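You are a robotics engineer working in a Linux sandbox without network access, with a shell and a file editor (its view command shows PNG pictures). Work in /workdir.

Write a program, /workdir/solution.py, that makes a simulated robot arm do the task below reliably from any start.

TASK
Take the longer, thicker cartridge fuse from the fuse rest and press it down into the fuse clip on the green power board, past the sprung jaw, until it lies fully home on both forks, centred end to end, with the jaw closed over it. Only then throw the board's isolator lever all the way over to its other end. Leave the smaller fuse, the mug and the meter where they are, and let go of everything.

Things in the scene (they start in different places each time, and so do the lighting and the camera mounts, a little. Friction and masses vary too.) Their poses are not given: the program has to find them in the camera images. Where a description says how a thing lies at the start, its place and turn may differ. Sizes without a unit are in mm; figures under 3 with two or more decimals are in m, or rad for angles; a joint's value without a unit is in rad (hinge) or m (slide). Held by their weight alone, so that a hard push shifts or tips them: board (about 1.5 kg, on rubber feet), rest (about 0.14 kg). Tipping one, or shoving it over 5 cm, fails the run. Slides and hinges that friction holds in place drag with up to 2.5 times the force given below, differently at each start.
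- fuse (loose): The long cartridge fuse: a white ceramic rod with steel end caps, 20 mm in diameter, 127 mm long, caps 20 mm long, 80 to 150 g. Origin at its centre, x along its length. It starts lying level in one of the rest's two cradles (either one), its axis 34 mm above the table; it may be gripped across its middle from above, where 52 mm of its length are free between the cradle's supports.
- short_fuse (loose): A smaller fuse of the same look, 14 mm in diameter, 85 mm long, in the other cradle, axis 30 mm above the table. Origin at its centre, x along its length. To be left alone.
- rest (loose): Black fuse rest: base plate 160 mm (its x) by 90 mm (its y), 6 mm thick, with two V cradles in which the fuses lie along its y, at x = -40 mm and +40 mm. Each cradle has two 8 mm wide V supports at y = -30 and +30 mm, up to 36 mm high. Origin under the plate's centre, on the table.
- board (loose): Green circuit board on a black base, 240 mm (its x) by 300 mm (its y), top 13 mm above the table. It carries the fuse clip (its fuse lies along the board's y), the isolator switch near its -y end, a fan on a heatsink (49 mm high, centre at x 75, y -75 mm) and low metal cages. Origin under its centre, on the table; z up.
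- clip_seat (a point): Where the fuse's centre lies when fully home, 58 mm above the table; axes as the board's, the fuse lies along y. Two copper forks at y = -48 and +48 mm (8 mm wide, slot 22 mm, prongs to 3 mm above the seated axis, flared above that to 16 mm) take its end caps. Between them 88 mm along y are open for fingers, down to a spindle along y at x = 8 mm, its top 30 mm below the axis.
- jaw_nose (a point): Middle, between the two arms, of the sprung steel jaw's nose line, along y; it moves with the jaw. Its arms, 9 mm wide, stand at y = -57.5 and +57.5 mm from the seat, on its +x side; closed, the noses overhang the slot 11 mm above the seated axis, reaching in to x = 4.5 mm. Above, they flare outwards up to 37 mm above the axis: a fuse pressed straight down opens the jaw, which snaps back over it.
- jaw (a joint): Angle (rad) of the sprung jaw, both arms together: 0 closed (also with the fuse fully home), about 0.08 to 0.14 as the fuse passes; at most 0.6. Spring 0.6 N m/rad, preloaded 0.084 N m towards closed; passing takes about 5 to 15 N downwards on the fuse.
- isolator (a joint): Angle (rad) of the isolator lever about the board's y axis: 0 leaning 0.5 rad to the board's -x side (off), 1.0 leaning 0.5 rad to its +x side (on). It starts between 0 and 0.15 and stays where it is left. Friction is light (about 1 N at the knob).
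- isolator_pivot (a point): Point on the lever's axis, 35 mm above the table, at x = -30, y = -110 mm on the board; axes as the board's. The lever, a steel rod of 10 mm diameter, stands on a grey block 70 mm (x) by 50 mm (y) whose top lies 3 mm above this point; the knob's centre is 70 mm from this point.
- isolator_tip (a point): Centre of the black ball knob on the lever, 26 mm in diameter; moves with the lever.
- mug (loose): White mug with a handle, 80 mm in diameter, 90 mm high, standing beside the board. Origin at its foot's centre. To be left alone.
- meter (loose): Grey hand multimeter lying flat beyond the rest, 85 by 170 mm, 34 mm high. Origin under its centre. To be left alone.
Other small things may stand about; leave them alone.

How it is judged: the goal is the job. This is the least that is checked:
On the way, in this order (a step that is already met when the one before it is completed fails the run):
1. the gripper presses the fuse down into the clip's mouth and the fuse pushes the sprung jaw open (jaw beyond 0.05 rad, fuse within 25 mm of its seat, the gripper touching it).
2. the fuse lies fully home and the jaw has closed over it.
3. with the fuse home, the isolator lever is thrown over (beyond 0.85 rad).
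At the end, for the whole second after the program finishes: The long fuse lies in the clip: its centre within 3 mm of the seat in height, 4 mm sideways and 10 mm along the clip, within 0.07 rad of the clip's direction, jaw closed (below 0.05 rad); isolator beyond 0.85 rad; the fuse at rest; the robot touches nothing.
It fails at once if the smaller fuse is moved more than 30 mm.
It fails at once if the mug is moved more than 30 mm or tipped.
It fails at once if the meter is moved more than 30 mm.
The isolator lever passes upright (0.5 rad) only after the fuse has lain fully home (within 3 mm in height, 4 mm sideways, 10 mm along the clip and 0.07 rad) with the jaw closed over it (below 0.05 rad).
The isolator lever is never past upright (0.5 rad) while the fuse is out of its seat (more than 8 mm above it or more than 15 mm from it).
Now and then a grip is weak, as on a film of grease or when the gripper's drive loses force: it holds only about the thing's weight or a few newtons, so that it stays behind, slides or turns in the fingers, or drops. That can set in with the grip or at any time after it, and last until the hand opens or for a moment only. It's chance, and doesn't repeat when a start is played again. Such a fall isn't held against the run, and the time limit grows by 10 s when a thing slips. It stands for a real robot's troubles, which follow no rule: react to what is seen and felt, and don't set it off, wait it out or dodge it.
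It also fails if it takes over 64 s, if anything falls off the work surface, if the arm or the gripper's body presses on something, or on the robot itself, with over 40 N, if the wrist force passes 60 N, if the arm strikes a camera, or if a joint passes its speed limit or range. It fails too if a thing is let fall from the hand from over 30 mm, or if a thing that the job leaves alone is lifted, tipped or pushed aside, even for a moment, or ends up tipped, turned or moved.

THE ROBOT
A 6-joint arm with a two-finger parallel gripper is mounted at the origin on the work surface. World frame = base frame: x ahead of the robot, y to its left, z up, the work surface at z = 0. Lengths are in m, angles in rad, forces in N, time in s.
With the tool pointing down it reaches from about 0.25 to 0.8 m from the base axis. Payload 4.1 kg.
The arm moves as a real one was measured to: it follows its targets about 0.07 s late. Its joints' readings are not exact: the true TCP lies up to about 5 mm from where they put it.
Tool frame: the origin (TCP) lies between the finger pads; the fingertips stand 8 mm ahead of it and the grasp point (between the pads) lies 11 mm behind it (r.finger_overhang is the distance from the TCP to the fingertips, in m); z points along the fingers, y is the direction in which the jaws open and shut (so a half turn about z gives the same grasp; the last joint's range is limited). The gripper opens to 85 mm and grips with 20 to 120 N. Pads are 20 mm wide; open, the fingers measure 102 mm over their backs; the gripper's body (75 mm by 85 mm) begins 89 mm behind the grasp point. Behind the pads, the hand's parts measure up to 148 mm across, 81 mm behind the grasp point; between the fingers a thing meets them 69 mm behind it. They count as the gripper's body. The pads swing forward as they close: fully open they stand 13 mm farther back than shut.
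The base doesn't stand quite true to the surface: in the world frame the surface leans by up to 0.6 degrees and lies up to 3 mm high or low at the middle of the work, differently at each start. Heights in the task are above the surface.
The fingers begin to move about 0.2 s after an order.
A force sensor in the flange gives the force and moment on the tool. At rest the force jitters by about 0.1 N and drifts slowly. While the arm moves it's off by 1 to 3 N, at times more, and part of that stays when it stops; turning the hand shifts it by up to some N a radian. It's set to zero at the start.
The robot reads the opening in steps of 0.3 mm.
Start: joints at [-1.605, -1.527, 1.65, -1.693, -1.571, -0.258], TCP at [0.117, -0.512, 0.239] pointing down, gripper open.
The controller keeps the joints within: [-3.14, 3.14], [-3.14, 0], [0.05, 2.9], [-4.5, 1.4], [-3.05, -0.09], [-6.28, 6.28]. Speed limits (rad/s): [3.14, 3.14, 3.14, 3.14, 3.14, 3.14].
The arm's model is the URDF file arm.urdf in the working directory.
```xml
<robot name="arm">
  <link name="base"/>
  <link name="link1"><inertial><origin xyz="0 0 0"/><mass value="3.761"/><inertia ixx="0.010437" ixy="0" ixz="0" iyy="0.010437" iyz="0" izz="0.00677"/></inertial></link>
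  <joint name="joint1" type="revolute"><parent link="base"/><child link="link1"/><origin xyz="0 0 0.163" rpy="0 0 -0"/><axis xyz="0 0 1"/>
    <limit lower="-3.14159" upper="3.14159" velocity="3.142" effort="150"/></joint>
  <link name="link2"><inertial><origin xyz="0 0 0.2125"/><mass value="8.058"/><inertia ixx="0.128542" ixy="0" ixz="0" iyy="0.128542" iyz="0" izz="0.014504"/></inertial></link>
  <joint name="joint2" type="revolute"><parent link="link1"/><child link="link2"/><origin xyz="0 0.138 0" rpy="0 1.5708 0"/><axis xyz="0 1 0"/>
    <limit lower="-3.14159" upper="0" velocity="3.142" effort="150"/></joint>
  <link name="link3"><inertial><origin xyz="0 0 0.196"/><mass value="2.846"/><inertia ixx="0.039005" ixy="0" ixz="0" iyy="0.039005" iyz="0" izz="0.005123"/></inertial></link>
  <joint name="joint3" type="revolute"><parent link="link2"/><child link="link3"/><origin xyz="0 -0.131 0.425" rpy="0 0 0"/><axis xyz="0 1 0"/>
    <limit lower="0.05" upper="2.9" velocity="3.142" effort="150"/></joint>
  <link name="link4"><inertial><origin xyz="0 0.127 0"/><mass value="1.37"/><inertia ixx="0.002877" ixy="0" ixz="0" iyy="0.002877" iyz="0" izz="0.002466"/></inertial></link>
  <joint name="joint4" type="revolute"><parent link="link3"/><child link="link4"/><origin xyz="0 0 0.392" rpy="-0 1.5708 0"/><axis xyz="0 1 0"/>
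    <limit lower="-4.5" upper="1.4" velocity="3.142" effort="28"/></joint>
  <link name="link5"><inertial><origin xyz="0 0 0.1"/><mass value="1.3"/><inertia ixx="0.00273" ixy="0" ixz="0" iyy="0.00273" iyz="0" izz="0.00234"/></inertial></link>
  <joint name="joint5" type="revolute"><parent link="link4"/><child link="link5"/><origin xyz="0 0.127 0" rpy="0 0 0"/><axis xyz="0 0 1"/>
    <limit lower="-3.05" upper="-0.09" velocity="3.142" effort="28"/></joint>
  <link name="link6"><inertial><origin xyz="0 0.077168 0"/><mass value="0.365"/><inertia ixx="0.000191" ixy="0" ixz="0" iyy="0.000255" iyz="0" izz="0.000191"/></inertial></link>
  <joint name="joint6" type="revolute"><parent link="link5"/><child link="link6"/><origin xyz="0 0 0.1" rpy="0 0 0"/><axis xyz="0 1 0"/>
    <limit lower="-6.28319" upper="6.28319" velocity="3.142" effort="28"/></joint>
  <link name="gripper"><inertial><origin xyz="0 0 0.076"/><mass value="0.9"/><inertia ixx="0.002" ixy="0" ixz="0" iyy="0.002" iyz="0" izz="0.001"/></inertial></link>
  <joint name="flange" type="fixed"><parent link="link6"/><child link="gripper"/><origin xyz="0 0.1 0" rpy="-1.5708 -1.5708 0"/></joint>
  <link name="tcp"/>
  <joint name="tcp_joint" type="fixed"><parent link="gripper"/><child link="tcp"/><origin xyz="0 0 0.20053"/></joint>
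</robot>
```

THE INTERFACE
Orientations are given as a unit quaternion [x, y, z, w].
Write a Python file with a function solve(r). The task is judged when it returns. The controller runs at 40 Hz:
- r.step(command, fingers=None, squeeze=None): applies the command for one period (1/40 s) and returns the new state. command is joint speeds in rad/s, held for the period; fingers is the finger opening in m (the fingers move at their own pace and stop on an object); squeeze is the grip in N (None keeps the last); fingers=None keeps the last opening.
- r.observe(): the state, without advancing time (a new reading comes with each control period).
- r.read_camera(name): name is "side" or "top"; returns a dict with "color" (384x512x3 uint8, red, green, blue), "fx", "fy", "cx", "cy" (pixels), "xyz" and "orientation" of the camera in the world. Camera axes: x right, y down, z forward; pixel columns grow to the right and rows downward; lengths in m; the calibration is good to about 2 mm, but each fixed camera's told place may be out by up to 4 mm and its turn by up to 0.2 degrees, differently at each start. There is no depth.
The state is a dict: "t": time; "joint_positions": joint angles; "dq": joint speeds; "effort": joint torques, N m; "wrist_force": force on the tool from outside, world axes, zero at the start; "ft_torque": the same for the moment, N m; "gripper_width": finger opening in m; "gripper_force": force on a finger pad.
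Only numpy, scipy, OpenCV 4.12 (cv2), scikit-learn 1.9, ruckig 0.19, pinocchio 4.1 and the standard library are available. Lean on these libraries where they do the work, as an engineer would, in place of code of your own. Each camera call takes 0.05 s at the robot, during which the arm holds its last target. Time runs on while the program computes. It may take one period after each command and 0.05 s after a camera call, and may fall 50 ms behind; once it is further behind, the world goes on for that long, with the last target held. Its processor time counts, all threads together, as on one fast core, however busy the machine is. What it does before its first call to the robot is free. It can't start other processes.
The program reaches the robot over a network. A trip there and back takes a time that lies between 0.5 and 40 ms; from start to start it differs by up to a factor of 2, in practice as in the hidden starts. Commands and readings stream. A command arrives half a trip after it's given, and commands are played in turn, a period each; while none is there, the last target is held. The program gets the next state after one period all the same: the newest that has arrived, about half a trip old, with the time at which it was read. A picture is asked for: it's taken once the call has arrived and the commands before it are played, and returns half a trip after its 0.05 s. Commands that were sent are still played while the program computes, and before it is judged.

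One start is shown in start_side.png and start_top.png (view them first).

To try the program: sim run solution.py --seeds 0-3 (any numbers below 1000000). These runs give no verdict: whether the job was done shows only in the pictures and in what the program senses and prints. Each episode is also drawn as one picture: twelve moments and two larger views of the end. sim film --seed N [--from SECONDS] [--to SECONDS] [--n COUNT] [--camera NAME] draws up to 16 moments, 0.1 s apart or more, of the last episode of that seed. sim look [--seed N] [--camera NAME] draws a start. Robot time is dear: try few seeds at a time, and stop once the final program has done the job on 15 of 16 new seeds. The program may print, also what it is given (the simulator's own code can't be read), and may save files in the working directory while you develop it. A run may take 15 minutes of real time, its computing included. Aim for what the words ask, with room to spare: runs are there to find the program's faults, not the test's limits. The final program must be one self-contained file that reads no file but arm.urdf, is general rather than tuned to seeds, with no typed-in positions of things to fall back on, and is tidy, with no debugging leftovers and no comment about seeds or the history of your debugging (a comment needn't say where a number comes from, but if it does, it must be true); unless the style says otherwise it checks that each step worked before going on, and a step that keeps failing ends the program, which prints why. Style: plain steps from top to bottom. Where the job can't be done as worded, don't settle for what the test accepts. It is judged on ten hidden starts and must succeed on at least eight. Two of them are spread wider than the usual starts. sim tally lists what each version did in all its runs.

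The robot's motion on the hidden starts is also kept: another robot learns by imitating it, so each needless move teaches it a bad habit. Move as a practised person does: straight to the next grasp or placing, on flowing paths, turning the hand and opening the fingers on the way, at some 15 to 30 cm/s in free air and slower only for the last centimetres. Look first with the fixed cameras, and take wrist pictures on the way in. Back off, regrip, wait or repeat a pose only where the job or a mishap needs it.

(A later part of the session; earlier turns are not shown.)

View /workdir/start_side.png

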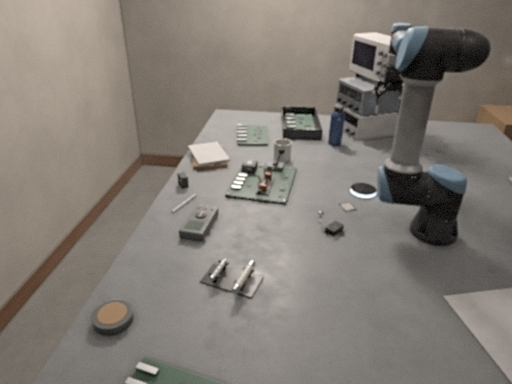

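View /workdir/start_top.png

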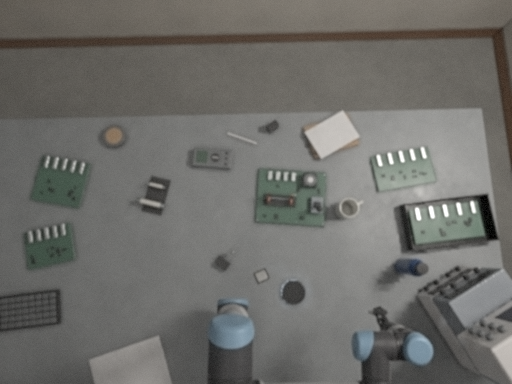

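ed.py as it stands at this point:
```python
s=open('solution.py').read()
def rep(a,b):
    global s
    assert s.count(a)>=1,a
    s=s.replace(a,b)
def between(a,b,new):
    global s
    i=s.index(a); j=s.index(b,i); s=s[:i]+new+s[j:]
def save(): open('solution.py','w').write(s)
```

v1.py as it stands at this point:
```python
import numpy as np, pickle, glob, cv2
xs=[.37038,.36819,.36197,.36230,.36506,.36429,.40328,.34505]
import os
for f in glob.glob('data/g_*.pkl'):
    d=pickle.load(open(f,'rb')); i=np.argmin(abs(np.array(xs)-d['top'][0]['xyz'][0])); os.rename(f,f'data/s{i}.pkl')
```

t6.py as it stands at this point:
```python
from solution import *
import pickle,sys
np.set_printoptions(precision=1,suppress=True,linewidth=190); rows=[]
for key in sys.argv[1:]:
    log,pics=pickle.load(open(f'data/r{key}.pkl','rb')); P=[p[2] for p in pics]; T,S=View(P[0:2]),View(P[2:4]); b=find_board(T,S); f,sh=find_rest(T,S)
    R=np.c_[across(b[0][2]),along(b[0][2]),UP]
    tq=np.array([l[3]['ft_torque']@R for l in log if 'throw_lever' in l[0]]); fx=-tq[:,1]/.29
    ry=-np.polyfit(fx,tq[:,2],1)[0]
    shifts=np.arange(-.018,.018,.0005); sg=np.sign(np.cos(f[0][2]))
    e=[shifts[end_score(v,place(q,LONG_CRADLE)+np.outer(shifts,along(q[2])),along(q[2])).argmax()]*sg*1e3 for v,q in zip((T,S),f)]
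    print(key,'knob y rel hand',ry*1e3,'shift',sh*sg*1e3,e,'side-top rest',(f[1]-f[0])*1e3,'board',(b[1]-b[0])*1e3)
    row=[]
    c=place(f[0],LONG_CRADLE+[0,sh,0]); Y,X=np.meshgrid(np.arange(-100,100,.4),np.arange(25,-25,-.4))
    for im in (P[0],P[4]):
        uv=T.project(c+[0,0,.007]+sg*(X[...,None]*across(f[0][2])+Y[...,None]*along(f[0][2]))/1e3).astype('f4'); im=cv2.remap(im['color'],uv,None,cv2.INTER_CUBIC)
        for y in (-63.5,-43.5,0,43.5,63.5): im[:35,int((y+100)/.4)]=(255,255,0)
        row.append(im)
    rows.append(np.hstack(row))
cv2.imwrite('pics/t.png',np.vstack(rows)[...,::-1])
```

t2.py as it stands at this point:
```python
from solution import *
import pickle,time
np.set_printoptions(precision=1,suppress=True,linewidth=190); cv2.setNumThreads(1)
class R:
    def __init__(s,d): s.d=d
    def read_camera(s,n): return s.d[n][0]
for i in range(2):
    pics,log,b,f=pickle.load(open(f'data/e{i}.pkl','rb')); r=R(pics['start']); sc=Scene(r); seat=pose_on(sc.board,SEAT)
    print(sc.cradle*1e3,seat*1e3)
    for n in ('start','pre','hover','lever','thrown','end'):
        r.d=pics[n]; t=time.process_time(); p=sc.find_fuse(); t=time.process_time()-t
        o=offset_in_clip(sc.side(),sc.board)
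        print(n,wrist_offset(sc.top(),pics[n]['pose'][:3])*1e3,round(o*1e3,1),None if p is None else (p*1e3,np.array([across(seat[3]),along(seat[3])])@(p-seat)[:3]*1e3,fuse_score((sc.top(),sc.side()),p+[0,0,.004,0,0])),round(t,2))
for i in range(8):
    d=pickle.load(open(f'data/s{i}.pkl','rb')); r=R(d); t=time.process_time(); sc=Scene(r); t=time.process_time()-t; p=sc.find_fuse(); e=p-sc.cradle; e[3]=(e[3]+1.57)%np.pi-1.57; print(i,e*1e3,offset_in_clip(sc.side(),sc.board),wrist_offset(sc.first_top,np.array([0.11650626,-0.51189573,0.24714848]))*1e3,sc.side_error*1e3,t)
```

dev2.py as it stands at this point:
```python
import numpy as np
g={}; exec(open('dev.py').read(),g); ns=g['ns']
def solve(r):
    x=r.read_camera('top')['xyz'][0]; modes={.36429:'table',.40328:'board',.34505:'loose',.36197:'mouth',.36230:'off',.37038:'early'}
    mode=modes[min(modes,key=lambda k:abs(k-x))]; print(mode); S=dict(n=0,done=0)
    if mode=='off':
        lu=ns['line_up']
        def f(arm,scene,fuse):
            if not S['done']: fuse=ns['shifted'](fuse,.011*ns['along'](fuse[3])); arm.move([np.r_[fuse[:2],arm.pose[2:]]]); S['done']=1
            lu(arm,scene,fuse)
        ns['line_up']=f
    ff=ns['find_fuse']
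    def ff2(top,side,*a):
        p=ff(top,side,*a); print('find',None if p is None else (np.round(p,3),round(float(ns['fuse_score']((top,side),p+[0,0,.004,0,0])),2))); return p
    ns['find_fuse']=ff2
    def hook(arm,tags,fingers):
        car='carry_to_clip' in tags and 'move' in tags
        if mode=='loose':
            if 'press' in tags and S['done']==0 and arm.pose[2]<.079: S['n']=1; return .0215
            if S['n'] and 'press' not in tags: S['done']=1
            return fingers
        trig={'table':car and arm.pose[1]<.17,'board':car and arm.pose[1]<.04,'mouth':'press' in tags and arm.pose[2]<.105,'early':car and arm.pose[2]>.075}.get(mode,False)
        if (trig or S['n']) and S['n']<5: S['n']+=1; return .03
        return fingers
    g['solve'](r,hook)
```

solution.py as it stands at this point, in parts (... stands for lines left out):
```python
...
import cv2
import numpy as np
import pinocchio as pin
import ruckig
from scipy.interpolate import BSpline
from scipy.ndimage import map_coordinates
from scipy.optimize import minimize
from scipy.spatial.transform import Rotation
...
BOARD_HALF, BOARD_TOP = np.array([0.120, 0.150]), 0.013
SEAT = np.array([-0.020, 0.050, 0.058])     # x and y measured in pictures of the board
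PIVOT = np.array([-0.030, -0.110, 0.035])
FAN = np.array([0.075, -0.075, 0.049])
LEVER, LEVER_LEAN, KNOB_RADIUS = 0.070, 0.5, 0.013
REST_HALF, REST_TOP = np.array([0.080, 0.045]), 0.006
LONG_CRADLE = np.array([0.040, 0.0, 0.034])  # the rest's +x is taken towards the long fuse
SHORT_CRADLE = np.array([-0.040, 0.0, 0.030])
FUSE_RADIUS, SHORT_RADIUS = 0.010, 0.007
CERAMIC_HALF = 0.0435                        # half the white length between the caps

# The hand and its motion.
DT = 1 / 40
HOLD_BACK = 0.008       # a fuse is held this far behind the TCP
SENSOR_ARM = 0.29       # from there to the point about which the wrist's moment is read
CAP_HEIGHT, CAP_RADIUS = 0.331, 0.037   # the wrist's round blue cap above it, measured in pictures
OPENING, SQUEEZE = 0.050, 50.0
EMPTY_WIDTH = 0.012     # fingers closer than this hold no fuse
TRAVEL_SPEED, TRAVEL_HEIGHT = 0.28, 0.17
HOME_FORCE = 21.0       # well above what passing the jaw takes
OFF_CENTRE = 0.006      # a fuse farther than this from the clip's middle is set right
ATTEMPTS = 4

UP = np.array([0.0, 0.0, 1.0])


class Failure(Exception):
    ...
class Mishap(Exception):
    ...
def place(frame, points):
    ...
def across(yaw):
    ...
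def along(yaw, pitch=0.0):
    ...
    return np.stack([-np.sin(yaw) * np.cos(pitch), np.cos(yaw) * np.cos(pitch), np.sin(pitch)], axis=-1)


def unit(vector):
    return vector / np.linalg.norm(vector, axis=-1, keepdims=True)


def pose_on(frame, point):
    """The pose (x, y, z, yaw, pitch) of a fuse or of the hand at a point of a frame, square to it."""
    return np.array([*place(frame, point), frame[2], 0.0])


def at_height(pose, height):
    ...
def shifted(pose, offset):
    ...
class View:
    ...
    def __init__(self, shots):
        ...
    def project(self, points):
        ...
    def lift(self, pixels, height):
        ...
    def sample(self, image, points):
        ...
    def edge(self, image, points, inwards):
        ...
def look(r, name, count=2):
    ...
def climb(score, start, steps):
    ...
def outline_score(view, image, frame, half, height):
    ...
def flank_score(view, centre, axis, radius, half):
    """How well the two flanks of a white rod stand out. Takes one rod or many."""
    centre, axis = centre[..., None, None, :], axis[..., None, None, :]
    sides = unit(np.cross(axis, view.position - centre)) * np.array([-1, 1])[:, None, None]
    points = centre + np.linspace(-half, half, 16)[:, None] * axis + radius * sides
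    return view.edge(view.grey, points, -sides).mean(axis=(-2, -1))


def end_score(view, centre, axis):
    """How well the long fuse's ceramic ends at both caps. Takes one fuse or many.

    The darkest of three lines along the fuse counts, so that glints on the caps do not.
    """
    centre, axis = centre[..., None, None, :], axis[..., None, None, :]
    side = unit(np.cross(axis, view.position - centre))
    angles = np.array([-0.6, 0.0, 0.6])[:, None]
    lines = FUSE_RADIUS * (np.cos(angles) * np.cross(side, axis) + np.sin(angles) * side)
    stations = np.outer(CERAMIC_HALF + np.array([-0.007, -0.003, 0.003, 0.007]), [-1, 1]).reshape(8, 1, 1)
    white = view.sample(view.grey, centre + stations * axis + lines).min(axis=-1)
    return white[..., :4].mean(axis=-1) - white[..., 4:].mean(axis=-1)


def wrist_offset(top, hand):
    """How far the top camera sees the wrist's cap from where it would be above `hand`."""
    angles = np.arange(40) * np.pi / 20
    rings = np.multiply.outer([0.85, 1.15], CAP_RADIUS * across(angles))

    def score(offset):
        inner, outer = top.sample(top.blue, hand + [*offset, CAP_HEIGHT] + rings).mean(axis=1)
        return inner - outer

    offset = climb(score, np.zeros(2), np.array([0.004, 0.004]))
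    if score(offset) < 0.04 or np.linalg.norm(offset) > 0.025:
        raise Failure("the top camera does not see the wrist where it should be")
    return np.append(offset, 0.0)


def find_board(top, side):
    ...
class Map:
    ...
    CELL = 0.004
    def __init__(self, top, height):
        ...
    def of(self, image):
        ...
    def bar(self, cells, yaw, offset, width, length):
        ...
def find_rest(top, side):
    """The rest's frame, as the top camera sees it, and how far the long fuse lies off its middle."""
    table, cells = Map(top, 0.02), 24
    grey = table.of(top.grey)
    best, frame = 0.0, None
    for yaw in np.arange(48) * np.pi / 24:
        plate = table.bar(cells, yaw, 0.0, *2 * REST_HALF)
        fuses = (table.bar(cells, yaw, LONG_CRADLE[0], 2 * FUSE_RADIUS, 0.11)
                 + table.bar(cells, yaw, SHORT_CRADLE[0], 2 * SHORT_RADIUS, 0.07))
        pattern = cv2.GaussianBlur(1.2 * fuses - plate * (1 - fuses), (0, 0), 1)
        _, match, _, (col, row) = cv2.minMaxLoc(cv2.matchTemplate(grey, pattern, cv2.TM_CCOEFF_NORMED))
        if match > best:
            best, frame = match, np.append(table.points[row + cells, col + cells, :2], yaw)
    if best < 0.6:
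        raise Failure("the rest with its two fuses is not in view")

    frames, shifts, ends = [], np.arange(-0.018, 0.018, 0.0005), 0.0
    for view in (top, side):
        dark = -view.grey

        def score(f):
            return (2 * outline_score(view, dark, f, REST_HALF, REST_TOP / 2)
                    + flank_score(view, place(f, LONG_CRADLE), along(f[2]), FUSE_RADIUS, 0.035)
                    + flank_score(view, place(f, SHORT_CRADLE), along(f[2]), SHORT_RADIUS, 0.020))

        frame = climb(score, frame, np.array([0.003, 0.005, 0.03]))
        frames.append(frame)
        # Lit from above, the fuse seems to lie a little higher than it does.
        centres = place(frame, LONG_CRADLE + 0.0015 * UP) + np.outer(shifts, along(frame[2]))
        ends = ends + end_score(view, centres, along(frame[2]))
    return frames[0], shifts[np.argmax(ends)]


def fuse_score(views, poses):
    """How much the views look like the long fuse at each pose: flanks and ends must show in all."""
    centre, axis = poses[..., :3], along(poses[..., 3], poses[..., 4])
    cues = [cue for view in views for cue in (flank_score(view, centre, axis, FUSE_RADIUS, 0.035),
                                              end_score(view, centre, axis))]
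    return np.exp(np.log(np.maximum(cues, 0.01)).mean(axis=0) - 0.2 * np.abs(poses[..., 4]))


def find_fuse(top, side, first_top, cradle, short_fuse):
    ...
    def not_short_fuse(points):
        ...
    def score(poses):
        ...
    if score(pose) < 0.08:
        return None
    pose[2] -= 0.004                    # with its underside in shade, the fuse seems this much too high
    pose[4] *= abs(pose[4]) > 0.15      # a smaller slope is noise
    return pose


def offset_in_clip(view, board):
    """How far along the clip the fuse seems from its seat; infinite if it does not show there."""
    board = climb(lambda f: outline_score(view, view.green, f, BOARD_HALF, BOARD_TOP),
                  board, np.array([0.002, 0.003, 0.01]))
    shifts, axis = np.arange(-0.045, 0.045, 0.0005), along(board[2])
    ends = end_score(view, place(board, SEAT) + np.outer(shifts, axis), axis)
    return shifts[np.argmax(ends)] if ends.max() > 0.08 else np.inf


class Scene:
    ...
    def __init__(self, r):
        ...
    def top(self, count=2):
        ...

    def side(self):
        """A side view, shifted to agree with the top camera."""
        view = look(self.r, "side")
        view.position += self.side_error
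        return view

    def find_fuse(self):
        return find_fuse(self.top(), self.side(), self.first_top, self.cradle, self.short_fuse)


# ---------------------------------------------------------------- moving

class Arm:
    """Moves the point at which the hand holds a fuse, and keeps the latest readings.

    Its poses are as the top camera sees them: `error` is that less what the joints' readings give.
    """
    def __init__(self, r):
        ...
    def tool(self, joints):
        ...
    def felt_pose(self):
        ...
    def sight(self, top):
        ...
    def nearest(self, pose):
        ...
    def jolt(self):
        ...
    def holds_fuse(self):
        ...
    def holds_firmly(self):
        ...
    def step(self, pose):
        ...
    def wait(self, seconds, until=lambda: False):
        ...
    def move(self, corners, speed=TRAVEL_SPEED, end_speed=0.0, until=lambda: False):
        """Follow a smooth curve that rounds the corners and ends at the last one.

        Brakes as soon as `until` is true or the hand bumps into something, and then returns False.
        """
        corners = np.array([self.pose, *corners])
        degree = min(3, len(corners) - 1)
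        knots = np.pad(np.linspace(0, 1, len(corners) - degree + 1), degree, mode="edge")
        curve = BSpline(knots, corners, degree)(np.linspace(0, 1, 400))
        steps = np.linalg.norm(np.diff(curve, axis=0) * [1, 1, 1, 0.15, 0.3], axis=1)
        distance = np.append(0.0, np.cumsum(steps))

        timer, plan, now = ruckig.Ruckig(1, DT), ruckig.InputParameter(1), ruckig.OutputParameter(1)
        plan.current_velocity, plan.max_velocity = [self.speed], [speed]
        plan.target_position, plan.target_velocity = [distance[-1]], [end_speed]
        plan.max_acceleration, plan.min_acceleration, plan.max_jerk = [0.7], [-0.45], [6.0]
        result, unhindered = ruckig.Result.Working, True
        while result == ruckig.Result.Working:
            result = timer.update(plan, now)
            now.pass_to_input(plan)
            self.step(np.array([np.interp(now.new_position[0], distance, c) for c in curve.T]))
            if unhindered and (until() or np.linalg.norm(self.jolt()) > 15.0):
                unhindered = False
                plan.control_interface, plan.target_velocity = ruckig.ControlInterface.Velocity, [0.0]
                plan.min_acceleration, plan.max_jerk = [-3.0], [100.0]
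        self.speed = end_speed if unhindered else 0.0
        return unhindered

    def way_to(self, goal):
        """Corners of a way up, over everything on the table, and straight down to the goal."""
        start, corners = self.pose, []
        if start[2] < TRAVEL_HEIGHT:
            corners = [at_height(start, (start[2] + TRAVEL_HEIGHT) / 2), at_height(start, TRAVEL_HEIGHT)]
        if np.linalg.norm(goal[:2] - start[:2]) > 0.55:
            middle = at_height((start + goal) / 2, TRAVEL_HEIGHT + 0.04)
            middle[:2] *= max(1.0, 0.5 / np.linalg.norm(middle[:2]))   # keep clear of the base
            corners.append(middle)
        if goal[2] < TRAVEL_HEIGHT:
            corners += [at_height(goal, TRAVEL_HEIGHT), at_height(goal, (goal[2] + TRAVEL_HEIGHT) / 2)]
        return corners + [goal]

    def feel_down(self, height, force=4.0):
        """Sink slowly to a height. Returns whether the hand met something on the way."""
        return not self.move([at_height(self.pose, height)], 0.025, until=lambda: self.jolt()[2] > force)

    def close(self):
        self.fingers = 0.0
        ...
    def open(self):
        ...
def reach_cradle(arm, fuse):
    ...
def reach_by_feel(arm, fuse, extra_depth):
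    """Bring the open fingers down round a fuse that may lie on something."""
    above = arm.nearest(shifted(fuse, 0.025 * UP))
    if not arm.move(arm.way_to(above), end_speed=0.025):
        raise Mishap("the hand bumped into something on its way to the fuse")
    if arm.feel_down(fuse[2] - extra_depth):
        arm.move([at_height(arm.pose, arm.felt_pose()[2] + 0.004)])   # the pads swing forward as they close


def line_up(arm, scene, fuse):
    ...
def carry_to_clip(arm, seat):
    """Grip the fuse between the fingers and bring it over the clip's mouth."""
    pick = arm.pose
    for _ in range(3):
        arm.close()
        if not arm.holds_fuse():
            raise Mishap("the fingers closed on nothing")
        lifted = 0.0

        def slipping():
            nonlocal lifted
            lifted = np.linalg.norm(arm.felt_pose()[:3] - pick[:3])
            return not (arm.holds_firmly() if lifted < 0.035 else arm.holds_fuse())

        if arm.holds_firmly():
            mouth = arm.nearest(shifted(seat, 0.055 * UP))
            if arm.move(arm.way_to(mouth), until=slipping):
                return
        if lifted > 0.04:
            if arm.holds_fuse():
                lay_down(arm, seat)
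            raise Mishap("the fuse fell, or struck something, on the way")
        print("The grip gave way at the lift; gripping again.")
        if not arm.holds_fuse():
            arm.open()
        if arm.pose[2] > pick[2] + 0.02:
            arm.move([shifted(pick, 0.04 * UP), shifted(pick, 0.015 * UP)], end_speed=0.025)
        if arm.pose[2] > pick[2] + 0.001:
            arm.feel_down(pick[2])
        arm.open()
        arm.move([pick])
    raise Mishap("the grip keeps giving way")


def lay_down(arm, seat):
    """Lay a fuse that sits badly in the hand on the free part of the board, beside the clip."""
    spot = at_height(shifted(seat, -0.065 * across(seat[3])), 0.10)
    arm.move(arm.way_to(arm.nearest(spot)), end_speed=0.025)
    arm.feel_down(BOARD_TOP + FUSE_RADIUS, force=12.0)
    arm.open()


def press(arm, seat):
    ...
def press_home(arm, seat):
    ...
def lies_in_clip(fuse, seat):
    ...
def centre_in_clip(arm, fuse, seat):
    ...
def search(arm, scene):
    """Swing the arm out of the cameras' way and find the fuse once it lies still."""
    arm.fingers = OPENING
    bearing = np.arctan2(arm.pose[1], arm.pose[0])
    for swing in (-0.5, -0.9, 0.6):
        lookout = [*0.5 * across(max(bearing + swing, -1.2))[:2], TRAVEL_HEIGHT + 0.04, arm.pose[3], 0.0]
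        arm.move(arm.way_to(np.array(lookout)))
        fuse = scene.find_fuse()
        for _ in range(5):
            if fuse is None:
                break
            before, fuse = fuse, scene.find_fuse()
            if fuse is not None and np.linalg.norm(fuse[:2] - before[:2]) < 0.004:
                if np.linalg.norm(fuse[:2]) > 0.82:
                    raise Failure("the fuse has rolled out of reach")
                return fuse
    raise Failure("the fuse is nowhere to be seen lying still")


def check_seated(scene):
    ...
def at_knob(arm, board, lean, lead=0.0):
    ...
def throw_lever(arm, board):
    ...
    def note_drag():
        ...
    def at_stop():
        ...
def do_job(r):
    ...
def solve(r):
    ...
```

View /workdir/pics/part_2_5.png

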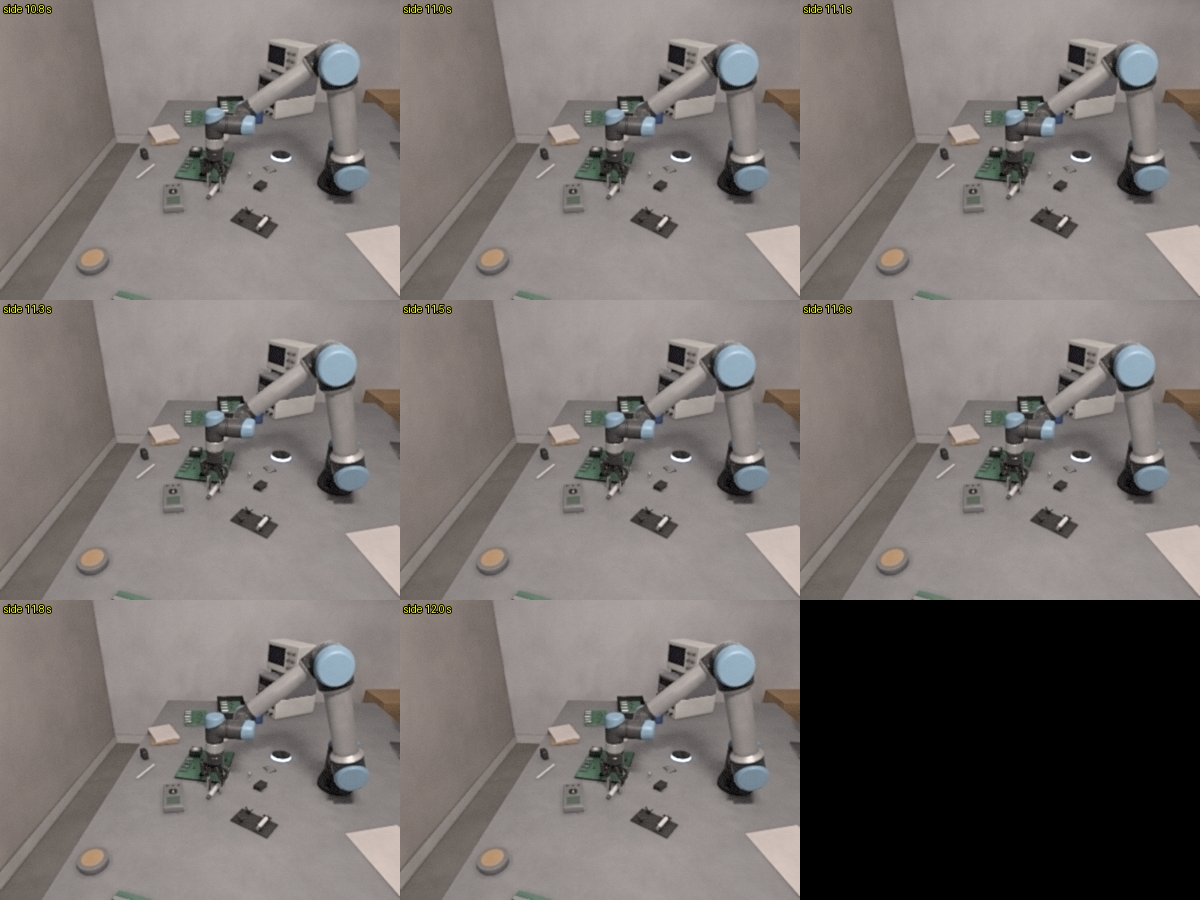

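```bash
cd /workdir; python - <<'E'
from ed import *
between("def end_score","def wrist_offset",'''def end_steps(view, centre, axis, half=CERAMIC_HALF):
    """The two drops in brightness, going outwards along the long fuse, `half` from its centre.

    Takes one fuse or many. The darkest of three lines along it counts, so that thin glints do not.
    """
    centre, axis = centre[..., None, None, :], axis[..., None, None, :]
    side = unit(np.cross(axis, view.position - centre))
    angles = np.array([-0.6, 0.0, 0.6])[:, None]
    lines = FUSE_RADIUS * (np.cos(angles) * np.cross(side, axis) + np.sin(angles) * side)
    stations = np.outer([-1, 1], half + np.array([-0.007, -0.003, 0.003, 0.007])).reshape(8, 1, 1)
    white = view.sample(view.grey, centre + stations * axis + lines).min(axis=-1)
    return white.reshape(*white.shape[:-1], 2, 4) @ [0.5, 0.5, -0.5, -0.5]


''')
rep("end_score(view, centres, along(frame[2]))","end_steps(view, centres, along(frame[2])).mean(axis=-1)")
rep("end_score(view, place(board, SEAT) + np.outer(shifts, axis), axis)","end_steps(view, place(board, SEAT) + np.outer(shifts, axis), axis).mean(axis=-1)")
rep("CERAMIC_HALF = 0.0435                        # half the white length between the caps","FUSE_HALF, CERAMIC_HALF = 0.0635, 0.0435     # half its length, and half the white between its caps\nMOUTH_HEIGHT = 0.075                         # of a fuse that lies loose on the jaw and the forks' flare")
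between("def fuse_score","def offset_in_clip",'''def fuse_score(top, side, poses):
    """How much the views look like the long fuse at each pose: flanks and both ends must show."""
    centre, axis = poses[..., :3], along(poses[..., 3], poses[..., 4])
    raised = centre + 0.003 * UP   # lit from above, the fuse seems this much higher to the side camera
    # From above, a glinting cap can be as white as the ceramic, so that the end shows beyond it.
    top_ends = np.maximum(end_steps(top, centre, axis), 0.7 * end_steps(top, centre, axis, FUSE_HALF))
    ends = np.concatenate([top_ends, end_steps(side, raised, axis)], axis=-1)
    flanks = np.stack([flank_score(top, centre, axis, FUSE_RADIUS, 0.035),
                       flank_score(side, raised, axis, FUSE_RADIUS, 0.035)], axis=-1)
    return np.exp(sum(np.log(np.maximum(cues, 0.02)).mean(axis=-1) for cues in (ends, flanks)) / 2)


def bright_bars(top, first_top, cradle, short_fuse, count):
    """Pixel and yaw of the bars in the top view that are most like the long fuse."""
    table, cells = Map(top, 0.02), 11
    grey = table.of(top.grey)
    # The fuse was not there at first, unless it is back near its cradle.
    change = grey - table.of(first_top.grey) * (distance(table.points, cradle) > 0.055)
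    images = [np.pad(image, cells, mode="edge") for image in (grey, change)]
    yaws, bars = np.arange(16) * np.pi / 16, []
    for yaw in yaws:
        core, left, right = (table.bar(cells, yaw, u, 0.010, 0.080) for u in (0.0, -0.019, 0.019))
        bars.append(np.min([cv2.matchTemplate(image, (core - flank) / core.sum(), cv2.TM_CCORR)
                            for image in images for flank in (left, right)], axis=0))
    strength = np.max(bars, axis=0) * (distance(table.points, short_fuse) > 0.045)
    direction = np.argmax(bars, axis=0)
    for _ in range(count):
        row, col = np.unravel_index(np.argmax(strength), strength.shape)
        cv2.circle(strength, (int(col), int(row)), 9, -1.0, -1)
        yield table.pixels[row, col], yaws[direction[row, col]]


''')
between("    def find_fuse(self):","# ---------------------------------------------------------------- moving",'''    def plausibility(self, poses):
        """How likely the long fuse is to lie at each pose: on something, and not as the short one."""
        local = (poses[..., :2] - self.board[:2]) @ np.array([across(self.board[2]), along(self.board[2])]).T[:2]
        ground = BOARD_TOP * np.all(np.abs(local) < BOARD_HALF, axis=-1)
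        at_clip = distance(local, SEAT) < 0.035
        heights = [ground + FUSE_RADIUS + FUSE_HALF * np.abs(np.sin(poses[..., 4])),
                   np.where(distance(poses, self.cradle) < 0.035, LONG_CRADLE[2], np.inf),
                   np.where(at_clip, SEAT[2], np.inf), np.where(at_clip, MOUTH_HEIGHT, np.inf)]
        afloat = np.min(np.abs(poses[..., 2] - np.array(heights)), axis=0)
        odds = np.exp(-0.4 * np.minimum(afloat / 0.010, 1.0) ** 2 - 0.3 * np.abs(poses[..., 4]))
        return odds * (distance(poses, self.short_fuse) > 0.045)

    def find_fuse(self):
        """The pose of the long fuse wherever it has come to lie, or None."""
        top, side = self.top(), self.side()

        def score(poses):
            return fuse_score(top, side, poses) * self.plausibility(poses)

        # Behind each bar of the top view, try heights, slopes and slides until the side view agrees.
        heights, pitches, slides = (grid.reshape(-1, 1) for grid in np.meshgrid(
            np.arange(0.010, 0.095, 0.004), np.arange(-2, 3) * 0.25, np.arange(-3, 4) * 0.005))
        guesses = np.vstack([
            np.hstack([top.lift(pixel, heights) + slides * along(yaw), np.full_like(pitches, yaw), pitches])
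            for pixel, yaw in bright_bars(top, self.first_top, self.cradle, self.short_fuse, 3)])
        pose = climb(score, guesses[np.argmax(score(guesses))], np.array([0.003, 0.004, 0.004, 0.06, 0.1]))
        print("dbg",np.round(pose,3),score(pose))
        if score(pose) < 0.09:
            return None
        pose[4] *= abs(pose[4]) > 0.15   # a smaller slope is noise
        return pose


''')
rep("def pose_on(",'''def distance(a, b):
    """The distance over the table between points or poses."""
    return np.linalg.norm(a[..., :2] - b[..., :2], axis=-1)


def pose_on(''')
rep("        distance = np.append(0.0, np.cumsum(steps))","        length = np.append(0.0, np.cumsum(steps))");rep("[distance[-1]]","[length[-1]]");rep("[0], distance, c)","[0], length, c)")
rep("np.linalg.norm(goal[:2] - start[:2]) > 0.55","distance(goal, start) > 0.55");rep("np.linalg.norm(fuse[:2] - before[:2])","distance(fuse, before)")
between("    def feel_down","    def close",'''    def feel_down(self, height, speed=FEEL_SPEED, force=4.5):
        """Sink slowly to a height. Returns whether the hand met something on the way."""
        zero, met = self.usual_force[2], False
        while self.pose[2] > height and not met:
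            self.step(shifted(self.pose, -speed * DT * UP))
            met = self.state["wrist_force"][2] - zero > force
        if met:
            self.step(at_height(self.pose, self.felt_pose()[2] + 0.001))
        self.speed = 0.0
        return met

''')
rep("HOME_FORCE =","FEEL_SPEED = 0.010      # for meeting something hard\nHOME_FORCE =")
rep("arm.way_to(above), end_speed=0.025","arm.way_to(above), end_speed=FEEL_SPEED")
rep("arm.move([at_height(arm.pose, arm.felt_pose()[2] + 0.004)])   # the pads","arm.move([shifted(arm.pose, 0.004 * UP)])   # the pads")
between("        if arm.pose[2] > pick[2] + 0.02:","        arm.open()\n        arm.move([pick])",'''        if arm.pose[2] > pick[2] + 0.02:
            arm.move([shifted(pick, 0.03 * UP), shifted(pick, 0.015 * UP)], end_speed=FEEL_SPEED)
        arm.feel_down(pick[2] + 0.001)
''')
rep("arm.way_to(arm.nearest(spot)), end_speed=0.025","arm.way_to(arm.nearest(spot)), end_speed=0.02")
rep("FUSE_RADIUS, force=12.0","FUSE_RADIUS, speed=0.02, force=12.0")
rep("    if arm.feel_down(fuse[2] - extra_depth):","    if arm.feel_down(fuse[2] - extra_depth):")
save()
E
cat > t9.py <<'E'
from solution import *
import pickle,time
np.set_printoptions(precision=1,suppress=True,linewidth=190); cv2.setNumThreads(1)
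import builtins,solution
solution.print=lambda *a: builtins.print('  score %.2f'%a[2],end=' ')
class R:
    def read_camera(s,n): s.k=getattr(s,'k',0)+1; return s.d[n][s.k%len(s.d[n])]
def show(sc,ref,tag):
    t=time.process_time(); p=sc.find_fuse(); t=time.process_time()-t
    if p is None: print(tag,None); return
    print(tag,np.array([across(ref[3]),along(ref[3])*np.sign(np.cos(ref[3])),UP])@(p-ref)[:3]*1e3,'yaw %.2f pitch %.2f t %.2f'%((p[3]-ref[3]+1.57)%np.pi-1.57,p[4],t))
r=R()
for i in range(8):
    r.d=pickle.load(open(f'data/s{i}.pkl','rb')); sc=Scene(r); show(sc,sc.cradle,i)
for key in '34505 36197 36230 36506 36819 40328'.split():
    P=[p[2] for p in pickle.load(open(f'data/r{key}.pkl','rb'))[1]]; r.d=dict(top=P[:2],side=P[2:4]); sc=Scene(r)
    for a,b in [(-4,-2),(-6,-8)]+([(5,7),(17,19)] if key=='40328' else []):
        r.d=dict(top=P[a:][:2],side=P[b:][:2]); show(sc,pose_on(sc.board,SEAT),key)
for i in range(2):
    pics=pickle.load(open(f'data/e{i}.pkl','rb'))[0]; r.d=pics['start']; sc=Scene(r); r.d=pics['hover']; show(sc,pose_on(sc.board,SEAT),'hidden')
E
python t9.py
```

```text
  score 0.35 0 [-1.3 -0.7  1.8] yaw -0.00 pitch -0.00 t 0.39
  score 0.46 1 [-1.   1.5 -0.2] yaw 0.01 pitch -0.00 t 0.22
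  score 0.39 2 [0.2 0.4 2.1] yaw -0.06 pitch -0.00 t 0.49
  score 0.32 3 [ 0.6 -0.1  1.1] yaw 0.01 pitch 0.00 t 0.39
  score 0.35 4 [1.1 0.9 1.4] yaw 0.00 pitch -0.00 t 0.41
  score 0.40 5 [ 0.1 -1.8  2.2] yaw -0.03 pitch 0.00 t 0.49
  score 0.37 6 [ 0.9  1.  -0.7] yaw 0.02 pitch 0.00 t 0.32
  score 0.33 7 [ 0.5 -0.3  0.9] yaw -0.01 pitch -0.00 t 0.23
  score 0.31 34505 [ 0.7 -1.2 -0.3] yaw -0.02 pitch 0.00 t 0.28
  score 0.32 34505 [ 0.8 -1.7 -0.4] yaw -0.02 pitch 0.00 t 0.29
  score 0.42 36197 [-0.2  3.5  0.1] yaw -0.02 pitch 0.00 t 0.26
  score 0.42 36197 [-0.2  3.8 -0.2] yaw -0.02 pitch 0.00 t 0.31
  score 0.33 36230 [-0.1  2.5  0.2] yaw -0.02 pitch -0.00 t 0.24
  score 0.34 36230 [-0.   3.6 -0.2] yaw -0.02 pitch -0.00 t 0.22
  score 0.25 36506 [ -2.5 -15.7  -1.2] yaw -0.02 pitch 0.00 t 0.26
  score 0.21 36506 [ -2.6 -17.4  -1.6] yaw 0.07 pitch 0.00 t 0.35
  score 0.32 36819 [-1.4  5.1  0.4] yaw 0.05 pitch -0.00 t 0.27
  score 0.37 36819 [-1.8  5.9  1.1] yaw 0.06 pitch -0.00 t 0.22
  score 0.26 40328 [-2.5  1.1  0.6] yaw -0.01 pitch -0.00 t 0.27
  score 0.23 40328 [ -2.3 -29.1   0.9] yaw -0.14 pitch 0.44 t 0.25
  score 0.28 40328 [-4.1 16.6 15.5] yaw -0.05 pitch 0.00 t 0.32
  score 0.29 40328 [  1.4 -21.9   1.9] yaw -0.27 pitch 0.38 t 0.41
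  score 0.13 hidden [  6.4 -12.5  18.8] yaw -0.43 pitch 0.43 t 0.44
  score 0.09 hidden None
```

```bash
cd /workdir; cat > t10.py <<'E'
from solution import *
import pickle,solution
np.set_printoptions(precision=2,suppress=True,linewidth=190); solution.print=lambda *a:0
class R:
    def read_camera(s,n): s.k=getattr(s,'k',0)+1; return s.d[n][s.k%len(s.d[n])]
r=R(); rows=[]
for key,a,b,tr in (('36506',-4,-2,(0,3,0)),('40328',-6,-8,(0,0,0)),('40328',5,7,(-3,-1,17))):
    P=[p[2] for p in pickle.load(open(f'data/r{key}.pkl','rb'))[1]]; r.d=dict(top=P[:2],side=P[2:4]); sc=Scene(r); r.d=dict(top=P[a:][:2],side=P[b:][:2])
    p=sc.find_fuse(); t=pose_on(sc.board,SEAT+np.array(tr)/1e3); T,S=sc.top(),sc.side(); row=[]
    for q in (p,t):
        ax=along(*q[3:])*np.sign(np.cos(q[3])); c=q[:3]; c2=c+.003*UP
        print(key,fuse_score(T,S,q).round(2),sc.plausibility(q).round(2),end_steps(T,c,ax),end_steps(T,c,ax,FUSE_HALF),end_steps(S,c2,ax),flank_score(T,c,ax,.01,.035).round(2),flank_score(S,c2,ax,.01,.035).round(2))
    for v in (T,S):
        o=v.project(t[:3]).round().astype(int)-20; im=cv2.cvtColor(cv2.resize(np.clip(v.grey[o[1]:o[1]+40,o[0]:o[0]+40]*140,0,255).astype('u1'),None,fx=10,fy=10,interpolation=cv2.INTER_CUBIC),cv2.COLOR_GRAY2BGR)
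        for q,col in ((p,(0,0,255)),(t,(0,255,0))):
            ax=along(*q[3:]); s=unit(np.cross(ax,v.position-q[:3])); f=np.cross(s,ax)
            for h in (-.0435,.0435): cv2.circle(im,tuple(((v.project(q[:3]+.003*UP+h*ax+.009*f)-o+.5)*10).round().astype(int).tolist()),3,col,-1)
        row.append(im)
    rows.append(np.vstack(row))
cv2.imwrite('pics/t.png',np.hstack(rows))
E
python t10.py
```

View /workdir/pics/t.png

```text
36506 0.24 0.99 [0.28 0.  ] [-0.07  0.16] [0.11 0.1 ] 0.42 0.4
36506 0.22 1.0 [0.1  0.12] [0.21 0.17] [0.11 0.21] 0.38 0.3
40328 0.26 0.87 [0.26 0.07] [-0.05  0.05] [0.26 0.3 ] 0.38 0.32
40328 0.24 1.0 [0.05 0.09] [0.29 0.1 ] [0.19 0.2 ] 0.36 0.36
40328 0.27 0.99 [0.08 0.26] [ 0.15 -0.02] [0.22 0.16] 0.4 0.44
40328 0.16 1.0 [0.12 0.1 ] [0.26 0.22] [-0.04 -0.01] 0.44 0.41
```

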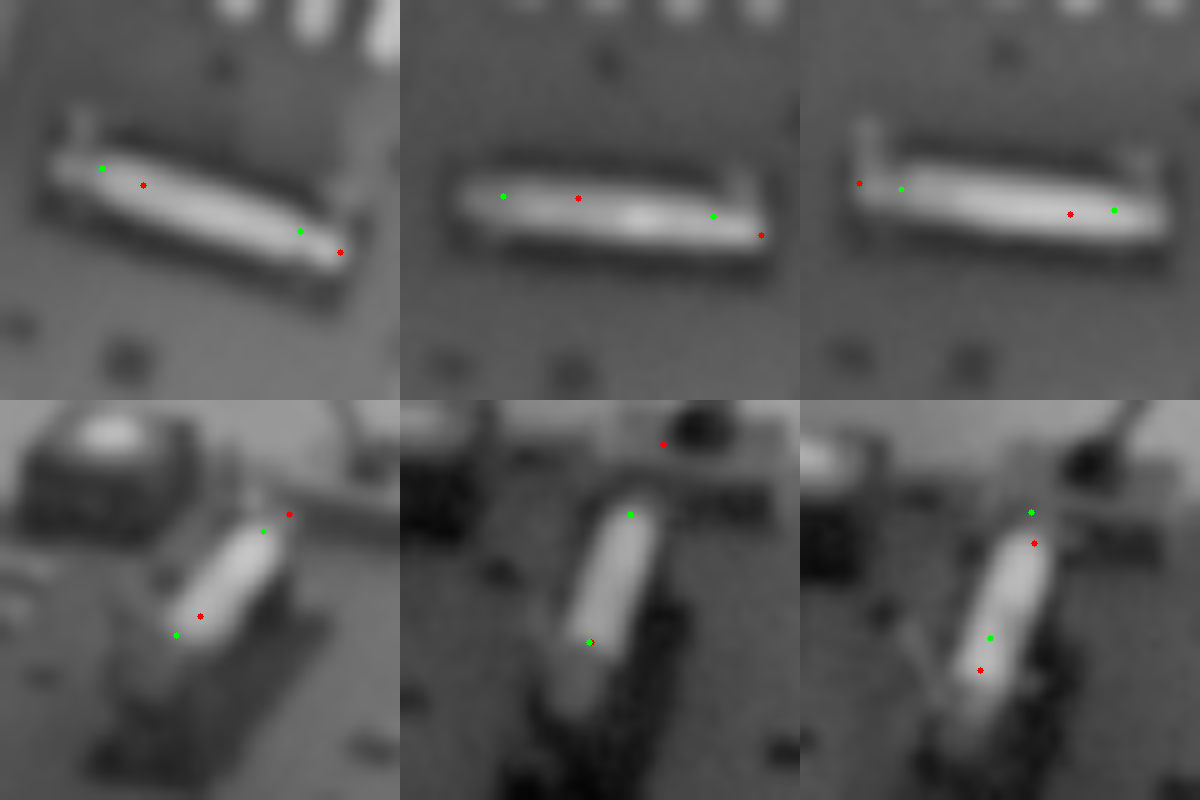

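```bash
cd /workdir; python - <<'E'
from ed import *
between("    top_ends = np.maximum","def bright_bars",'''    top_ends = sum(np.maximum(end_steps(top, centre, axis, half), 0.0) for half in (CERAMIC_HALF, FUSE_HALF))
    ends = np.concatenate([top_ends, end_steps(side, raised, axis)], axis=-1)
    flanks = np.stack([flank_score(view, middle + third * axis, axis, FUSE_RADIUS, 0.011)
                       for view, middle in ((top, centre), (side, raised))
                       for third in (-0.027, 0.0, 0.027)], axis=-1)
    ends, flanks = (np.log(np.maximum(cues, 0.02)).mean(axis=-1) for cues in (ends, flanks))
    return np.exp(0.6 * ends + 0.4 * flanks)


''')
rep("np.linspace(-half, half, 16)","np.arange(-half, half + 0.001, 0.005)")
rep("FUSE_RADIUS, 0.011)","FUSE_RADIUS, 0.010)")
save()
E
python t9.py
```

```text
  score 0.38 0 [-1.4 -1.3  1.4] yaw -0.01 pitch -0.00 t 0.52
  score 0.45 1 [0.1 3.3 0.2] yaw 0.02 pitch 0.00 t 0.50
  score 0.44 2 [ 0.7 -0.4  2.3] yaw -0.02 pitch -0.00 t 0.49
  score 0.32 3 [0.6 0.2 1. ] yaw 0.01 pitch 0.00 t 0.61
  score 0.33 4 [1.1 1.  1. ] yaw -0.00 pitch -0.00 t 0.40
  score 0.45 5 [-0.6  0.7  3.3] yaw -0.01 pitch 0.00 t 0.42
  score 0.34 6 [ 0.9  1.  -1.1] yaw 0.02 pitch 0.00 t 0.44
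  score 0.33 7 [0.2 0.6 1.4] yaw -0.00 pitch -0.00 t 0.37
  score 0.35 34505 [ 0.9 -1.3 -0.3] yaw -0.02 pitch 0.00 t 0.40
  score 0.36 34505 [ 0.8 -1.2 -0.4] yaw -0.02 pitch 0.00 t 0.40
  score 0.44 36197 [-0.1  3.1  0.2] yaw -0.02 pitch 0.00 t 0.44
  score 0.44 36197 [-0.1  3.2 -0.1] yaw -0.02 pitch 0.00 t 0.43
  score 0.31 36230 [-0.   3.8 -0.2] yaw -0.02 pitch -0.00 t 0.38
  score 0.36 36230 [-0.   3.5 -0.4] yaw -0.03 pitch -0.00 t 0.40
  score 0.33 36506 [-3.   2.4  0.8] yaw -0.01 pitch -0.00 t 0.42
  score 0.21 36506 [ -2.2 -16.9  -1.7] yaw 0.05 pitch 0.00 t 0.45
  score 0.33 36819 [-2.   3.4  0.3] yaw 0.04 pitch -0.00 t 0.44
  score 0.37 36819 [-2.4  5.4  0.8] yaw 0.04 pitch -0.00 t 0.44
  score 0.28 40328 [-2.3 -0.7  0.4] yaw -0.02 pitch -0.00 t 0.49
  score 0.32 40328 [-2.5 -1.6 -0.1] yaw -0.01 pitch -0.00 t 0.46
  score 0.29 40328 [-3.7 16.7 15. ] yaw -0.05 pitch 0.00 t 0.43
  score 0.29 40328 [  1.5 -28.3   0.7] yaw -0.29 pitch 0.48 t 0.38
  score 0.11 hidden [  9.1 -15.7  17. ] yaw -0.61 pitch 0.54 t 0.83
  score 0.07 hidden None
```

```bash
cd /workdir; python - <<'E'
from ed import *
between("        at_clip = distance(local","        afloat =",'''        heights = [ground + FUSE_RADIUS + FUSE_HALF * np.abs(np.sin(poses[..., 4])),
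                   np.where(distance(poses, self.cradle) < 0.035, LONG_CRADLE[2], np.inf),
                   np.where(distance(local, SEAT) < 0.035, np.clip(poses[..., 2], SEAT[2], MOUTH_HEIGHT), np.inf)]
''')
save()
s=open('dev2.py').read()
i=s.index("    ff=ns['find_fuse']"); j=s.index("    def hook"); open('dev2.py','w').write(s[:i]+s[j:])
E
python t9.py | tail -17;  sim run dev2.py --seeds 5; sim run dev2.py --seeds 0;  sim run dev2.py --seeds 3
```

```text
  score 0.33 7 [0.2 0.6 1.4] yaw -0.00 pitch -0.00 t 0.45
  score 0.35 34505 [ 0.9 -1.3 -0.3] yaw -0.02 pitch 0.00 t 0.46
  score 0.36 34505 [ 0.8 -1.2 -0.4] yaw -0.02 pitch 0.00 t 0.46
  score 0.44 36197 [-0.1  3.1  0.4] yaw -0.02 pitch 0.00 t 0.41
  score 0.44 36197 [-0.2  3.7  0.3] yaw -0.02 pitch 0.00 t 0.46
  score 0.31 36230 [-0.   2.8  0.5] yaw -0.02 pitch -0.00 t 0.40
  score 0.36 36230 [-0.1  3.8  0. ] yaw -0.03 pitch -0.00 t 0.34
  score 0.24 36506 [-6.3 21.8  9.9] yaw -0.05 pitch -0.00 t 0.34
  score 0.29 36506 [-2.3  2.4  1.1] yaw -0.03 pitch 0.00 t 0.60
  score 0.33 36819 [-1.9  3.5  0.4] yaw 0.04 pitch -0.00 t 0.56
  score 0.37 36819 [-1.9  5.8  1.8] yaw 0.04 pitch -0.00 t 0.63
  score 0.28 40328 [-2.  -1.8 -0.4] yaw -0.04 pitch -0.00 t 0.51
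  score 0.32 40328 [-2.5 -1.3  0.1] yaw -0.01 pitch -0.00 t 0.54
  score 0.30 40328 [-3.8 15.7 14.2] yaw -0.05 pitch 0.00 t 0.47
  score 0.29 40328 [  1.5 -27.8   2.6] yaw -0.28 pitch 0.49 t 0.50
  score 0.11 hidden [  9.1 -15.6  17.1] yaw -0.60 pitch 0.54 t 0.97
  score 0.07 hidden None
seed 5: ran (23.8 s, 0.3 s of it while the program computed)
  peaks (forces smoothed over 0.04 s; joint_speed as a share of its limit): {'wrist_N': 23.23, 'joint_speed': 0.29}
  printed:
    table
    Mishap at 6.4 s: the fuse fell, or struck something, on the way.
    dbg [0.509 0.088 0.012 2.642 0.015] 0.34770749830799264
    dbg [0.509 0.088 0.012 2.643 0.017] 0.34750797256215343
    dbg 0.0010000000000000425 0.002000000000000039
    Fuse home: felt +0.5 mm sideways and +8.3 mm up from where the seat was expected, seen +1.0 mm off centre.
    Lever thrown; its stop was felt +1.1 mm from where it was expected.
    key 36429
seed 5 drawn, picture: /workdir/pics/film_18_5.png
1 run
seed 0: ran (24.76 s, 0.36 s of it while the program computed)
  peaks (forces smoothed over 0.04 s; joint_speed as a share of its limit): {'wrist_N': 27.21, 'joint_speed': 0.27}
  printed:
    early
    Mishap at 6.3 s: the fuse fell, or struck something, on the way.
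    dbg [0.737 0.283 0.013 2.603 0.039] 0.33707237998683787
    dbg [0.737 0.283 0.013 2.602 0.035] 0.3348525888556769
    dbg -0.017499999999999974 0.002000000000000039
    Fuse home: felt -0.4 mm sideways and +12.2 mm up from where the seat was expected, seen +2.0 mm off centre.
    Lever thrown; its stop was felt +0.4 mm from where it was expected.
    key 37038
seed 0 drawn, picture: /workdir/pics/film_19_0.png
1 run
seed 3: ran (43.25 s, 0.74 s of it while the program computed)
  peaks (forces smoothed over 0.04 s; joint_speed as a share of its limit): {'wrist_N': 27.75, 'joint_speed': 0.42}
  printed:
    off
    dbg -0.009499999999999967 -0.006999999999999969
    Mishap at 11.4 s: the fuse is not seen home in the middle of the clip.
    dbg [ 0.561 -0.02   0.068  0.063 -0.027] 0.30780552297892816
    dbg [ 0.561 -0.02   0.068  0.062 -0.032] 0.3036331325067612
    The fuse slid up in the fingers; gripping it again in the clip's mouth.
    dbg -0.014999999999999972 -0.01849999999999998
    Mishap at 25.2 s: the fuse is not seen home in the middle of the clip.
    dbg [ 0.566 -0.047  0.068  2.995  0.257] 0.3389523323227897
    dbg [ 0.566 -0.047  0.068  2.992  0.263] 0.33358580339912586
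    dbg 0.004500000000000046 0.006500000000000043
    Fuse home: felt +0.2 mm sideways and +10.0 mm up from where the seat was expected, seen +4.5 mm off centre.
    Lever thrown; its stop was felt -1.1 mm from where it was expected.
    key 36230
seed 3 drawn, picture: /workdir/pics/film_20_3.png
1 run
```

```bash
cd /workdir; python - <<'E'
from ed import *
between("        pose = climb(score, guesses[",'        print("dbg"','''        # A cap can pass for the ceramic's end, so refine the best guess of each third of the slides.
        scores, thirds = score(guesses), np.resize(np.round(slides / 0.015), len(guesses))
        steps = np.array([0.003, 0.004, 0.004, 0.06, 0.1])
        pose = max((climb(score, guesses[np.argmax(scores * (thirds == third))], steps) for third in (-1, 0, 1)),
                   key=score)
''')
rep("np.arange(-3, 4) * 0.005))","np.arange(-4, 5) * 0.005))")
save()
s=open('t9.py').read()
s=s.replace("'34505 36197","'36429 37038 34505 36197").replace("if key=='40328' else []):","if key=='40328' else [(9,11),(21,23)] if key=='36230' else []):")
open('t9.py','w').write(s)
import pickle
print([(i,p[0],p[1]) for i,p in enumerate(pickle.load(open('data/r36230.pkl','rb'))[1])])
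E
sed -i 's/(9,11),(21,23)/(10,12),(22,24)/' t9.py; python t9.py
```

```text
[(0, 'top', 0), (1, 'top', 0), (2, 'side', 0), (3, 'side', 0), (4, 'top', 175), (5, 'top', 274), (6, 'side', 438), (7, 'side', 438), (8, 'top', 438), (9, 'top', 438), (10, 'top', 508), (11, 'top', 508), (12, 'side', 508), (13, 'side', 508), (14, 'top', 508), (15, 'top', 508), (16, 'side', 508), (17, 'side', 508), (18, 'side', 955), (19, 'side', 955), (20, 'top', 955), (21, 'top', 955), (22, 'top', 1025), (23, 'top', 1025), (24, 'side', 1025), (25, 'side', 1025), (26, 'top', 1025), (27, 'top', 1025), (28, 'side', 1025), (29, 'side', 1025), (30, 'top', 1308), (31, 'side', 1464), (32, 'side', 1464), (33, 'top', 1464), (34, 'top', 1464), (35, 'top', 1567), (36, 'top', 1567), (37, 'side', 1567), (38, 'side', 1567)]
  score 0.38 0 [-1.5 -1.5  1.5] yaw -0.01 pitch -0.00 t 0.99
  score 0.45 1 [0.3 3.9 0.5] yaw 0.01 pitch 0.00 t 1.03
  score 0.44 2 [ 0.7 -0.4  2.3] yaw -0.02 pitch -0.00 t 0.62
  score 0.32 3 [0.6 0.2 1. ] yaw 0.01 pitch 0.00 t 0.67
  score 0.33 4 [1.1 1.  1. ] yaw -0.00 pitch -0.00 t 0.73
  score 0.45 5 [-0.6  0.6  3. ] yaw -0.01 pitch 0.00 t 0.78
  score 0.34 6 [ 0.9  1.1 -1. ] yaw 0.01 pitch 0.00 t 0.72
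  score 0.33 7 [0.2 0.6 1.4] yaw -0.00 pitch -0.00 t 0.59
  score 0.43 36429 [-1.5 -0.9 -0.2] yaw -0.01 pitch 0.00 t 0.66
  score 0.43 36429 [-1.8 -1.  -0.7] yaw -0.00 pitch 0.00 t 0.56
  score 0.46 37038 [-2.2  1.7  1.6] yaw -0.02 pitch 0.00 t 0.59
  score 0.46 37038 [-2.3  2.   1.7] yaw -0.02 pitch 0.00 t 0.70
  score 0.35 34505 [ 0.8 -1.2  0.1] yaw -0.02 pitch 0.00 t 0.60
  score 0.36 34505 [ 0.8 -1.2 -0.4] yaw -0.02 pitch 0.00 t 0.54
  score 0.44 36197 [-0.1  3.1  0.4] yaw -0.02 pitch 0.00 t 0.67
  score 0.44 36197 [-0.1  3.7 -0.1] yaw -0.02 pitch 0.00 t 0.65
  score 0.31 36230 [-1.9  6.6  1.7] yaw 0.01 pitch -0.00 t 0.76
  score 0.34 36230 [-1.6  4.   0.4] yaw 0.00 pitch -0.00 t 0.61
  score 0.36 36230 [ 0.  -8.3 -0.3] yaw -0.03 pitch -0.00 t 0.81
  score 0.35 36230 [  3.9 -18.9   1.2] yaw -0.19 pitch 0.00 t 0.67
  score 0.33 36506 [-3.1  2.6  1.6] yaw -0.01 pitch 0.00 t 0.55
  score 0.29 36506 [-2.3  2.4  1.1] yaw -0.03 pitch 0.00 t 0.70
  score 0.33 36819 [-1.9  3.5  0.4] yaw 0.04 pitch -0.00 t 0.62
  score 0.37 36819 [-2.3  5.4  1.1] yaw 0.03 pitch -0.00 t 0.66
  score 0.28 40328 [-2.1 -1.8 -0.3] yaw -0.04 pitch -0.00 t 0.91
  score 0.32 40328 [-2.5 -1.3 -0. ] yaw -0.01 pitch -0.00 t 0.64
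  score 0.30 40328 [-3.8 15.7 14.2] yaw -0.05 pitch 0.00 t 0.61
  score 0.30 40328 [  0.1 -19.5   5.7] yaw -0.29 pitch 0.41 t 0.63
  score 0.11 hidden [  9.1 -15.6  17.1] yaw -0.60 pitch 0.54 t 0.84
  score 0.08 hidden None
```

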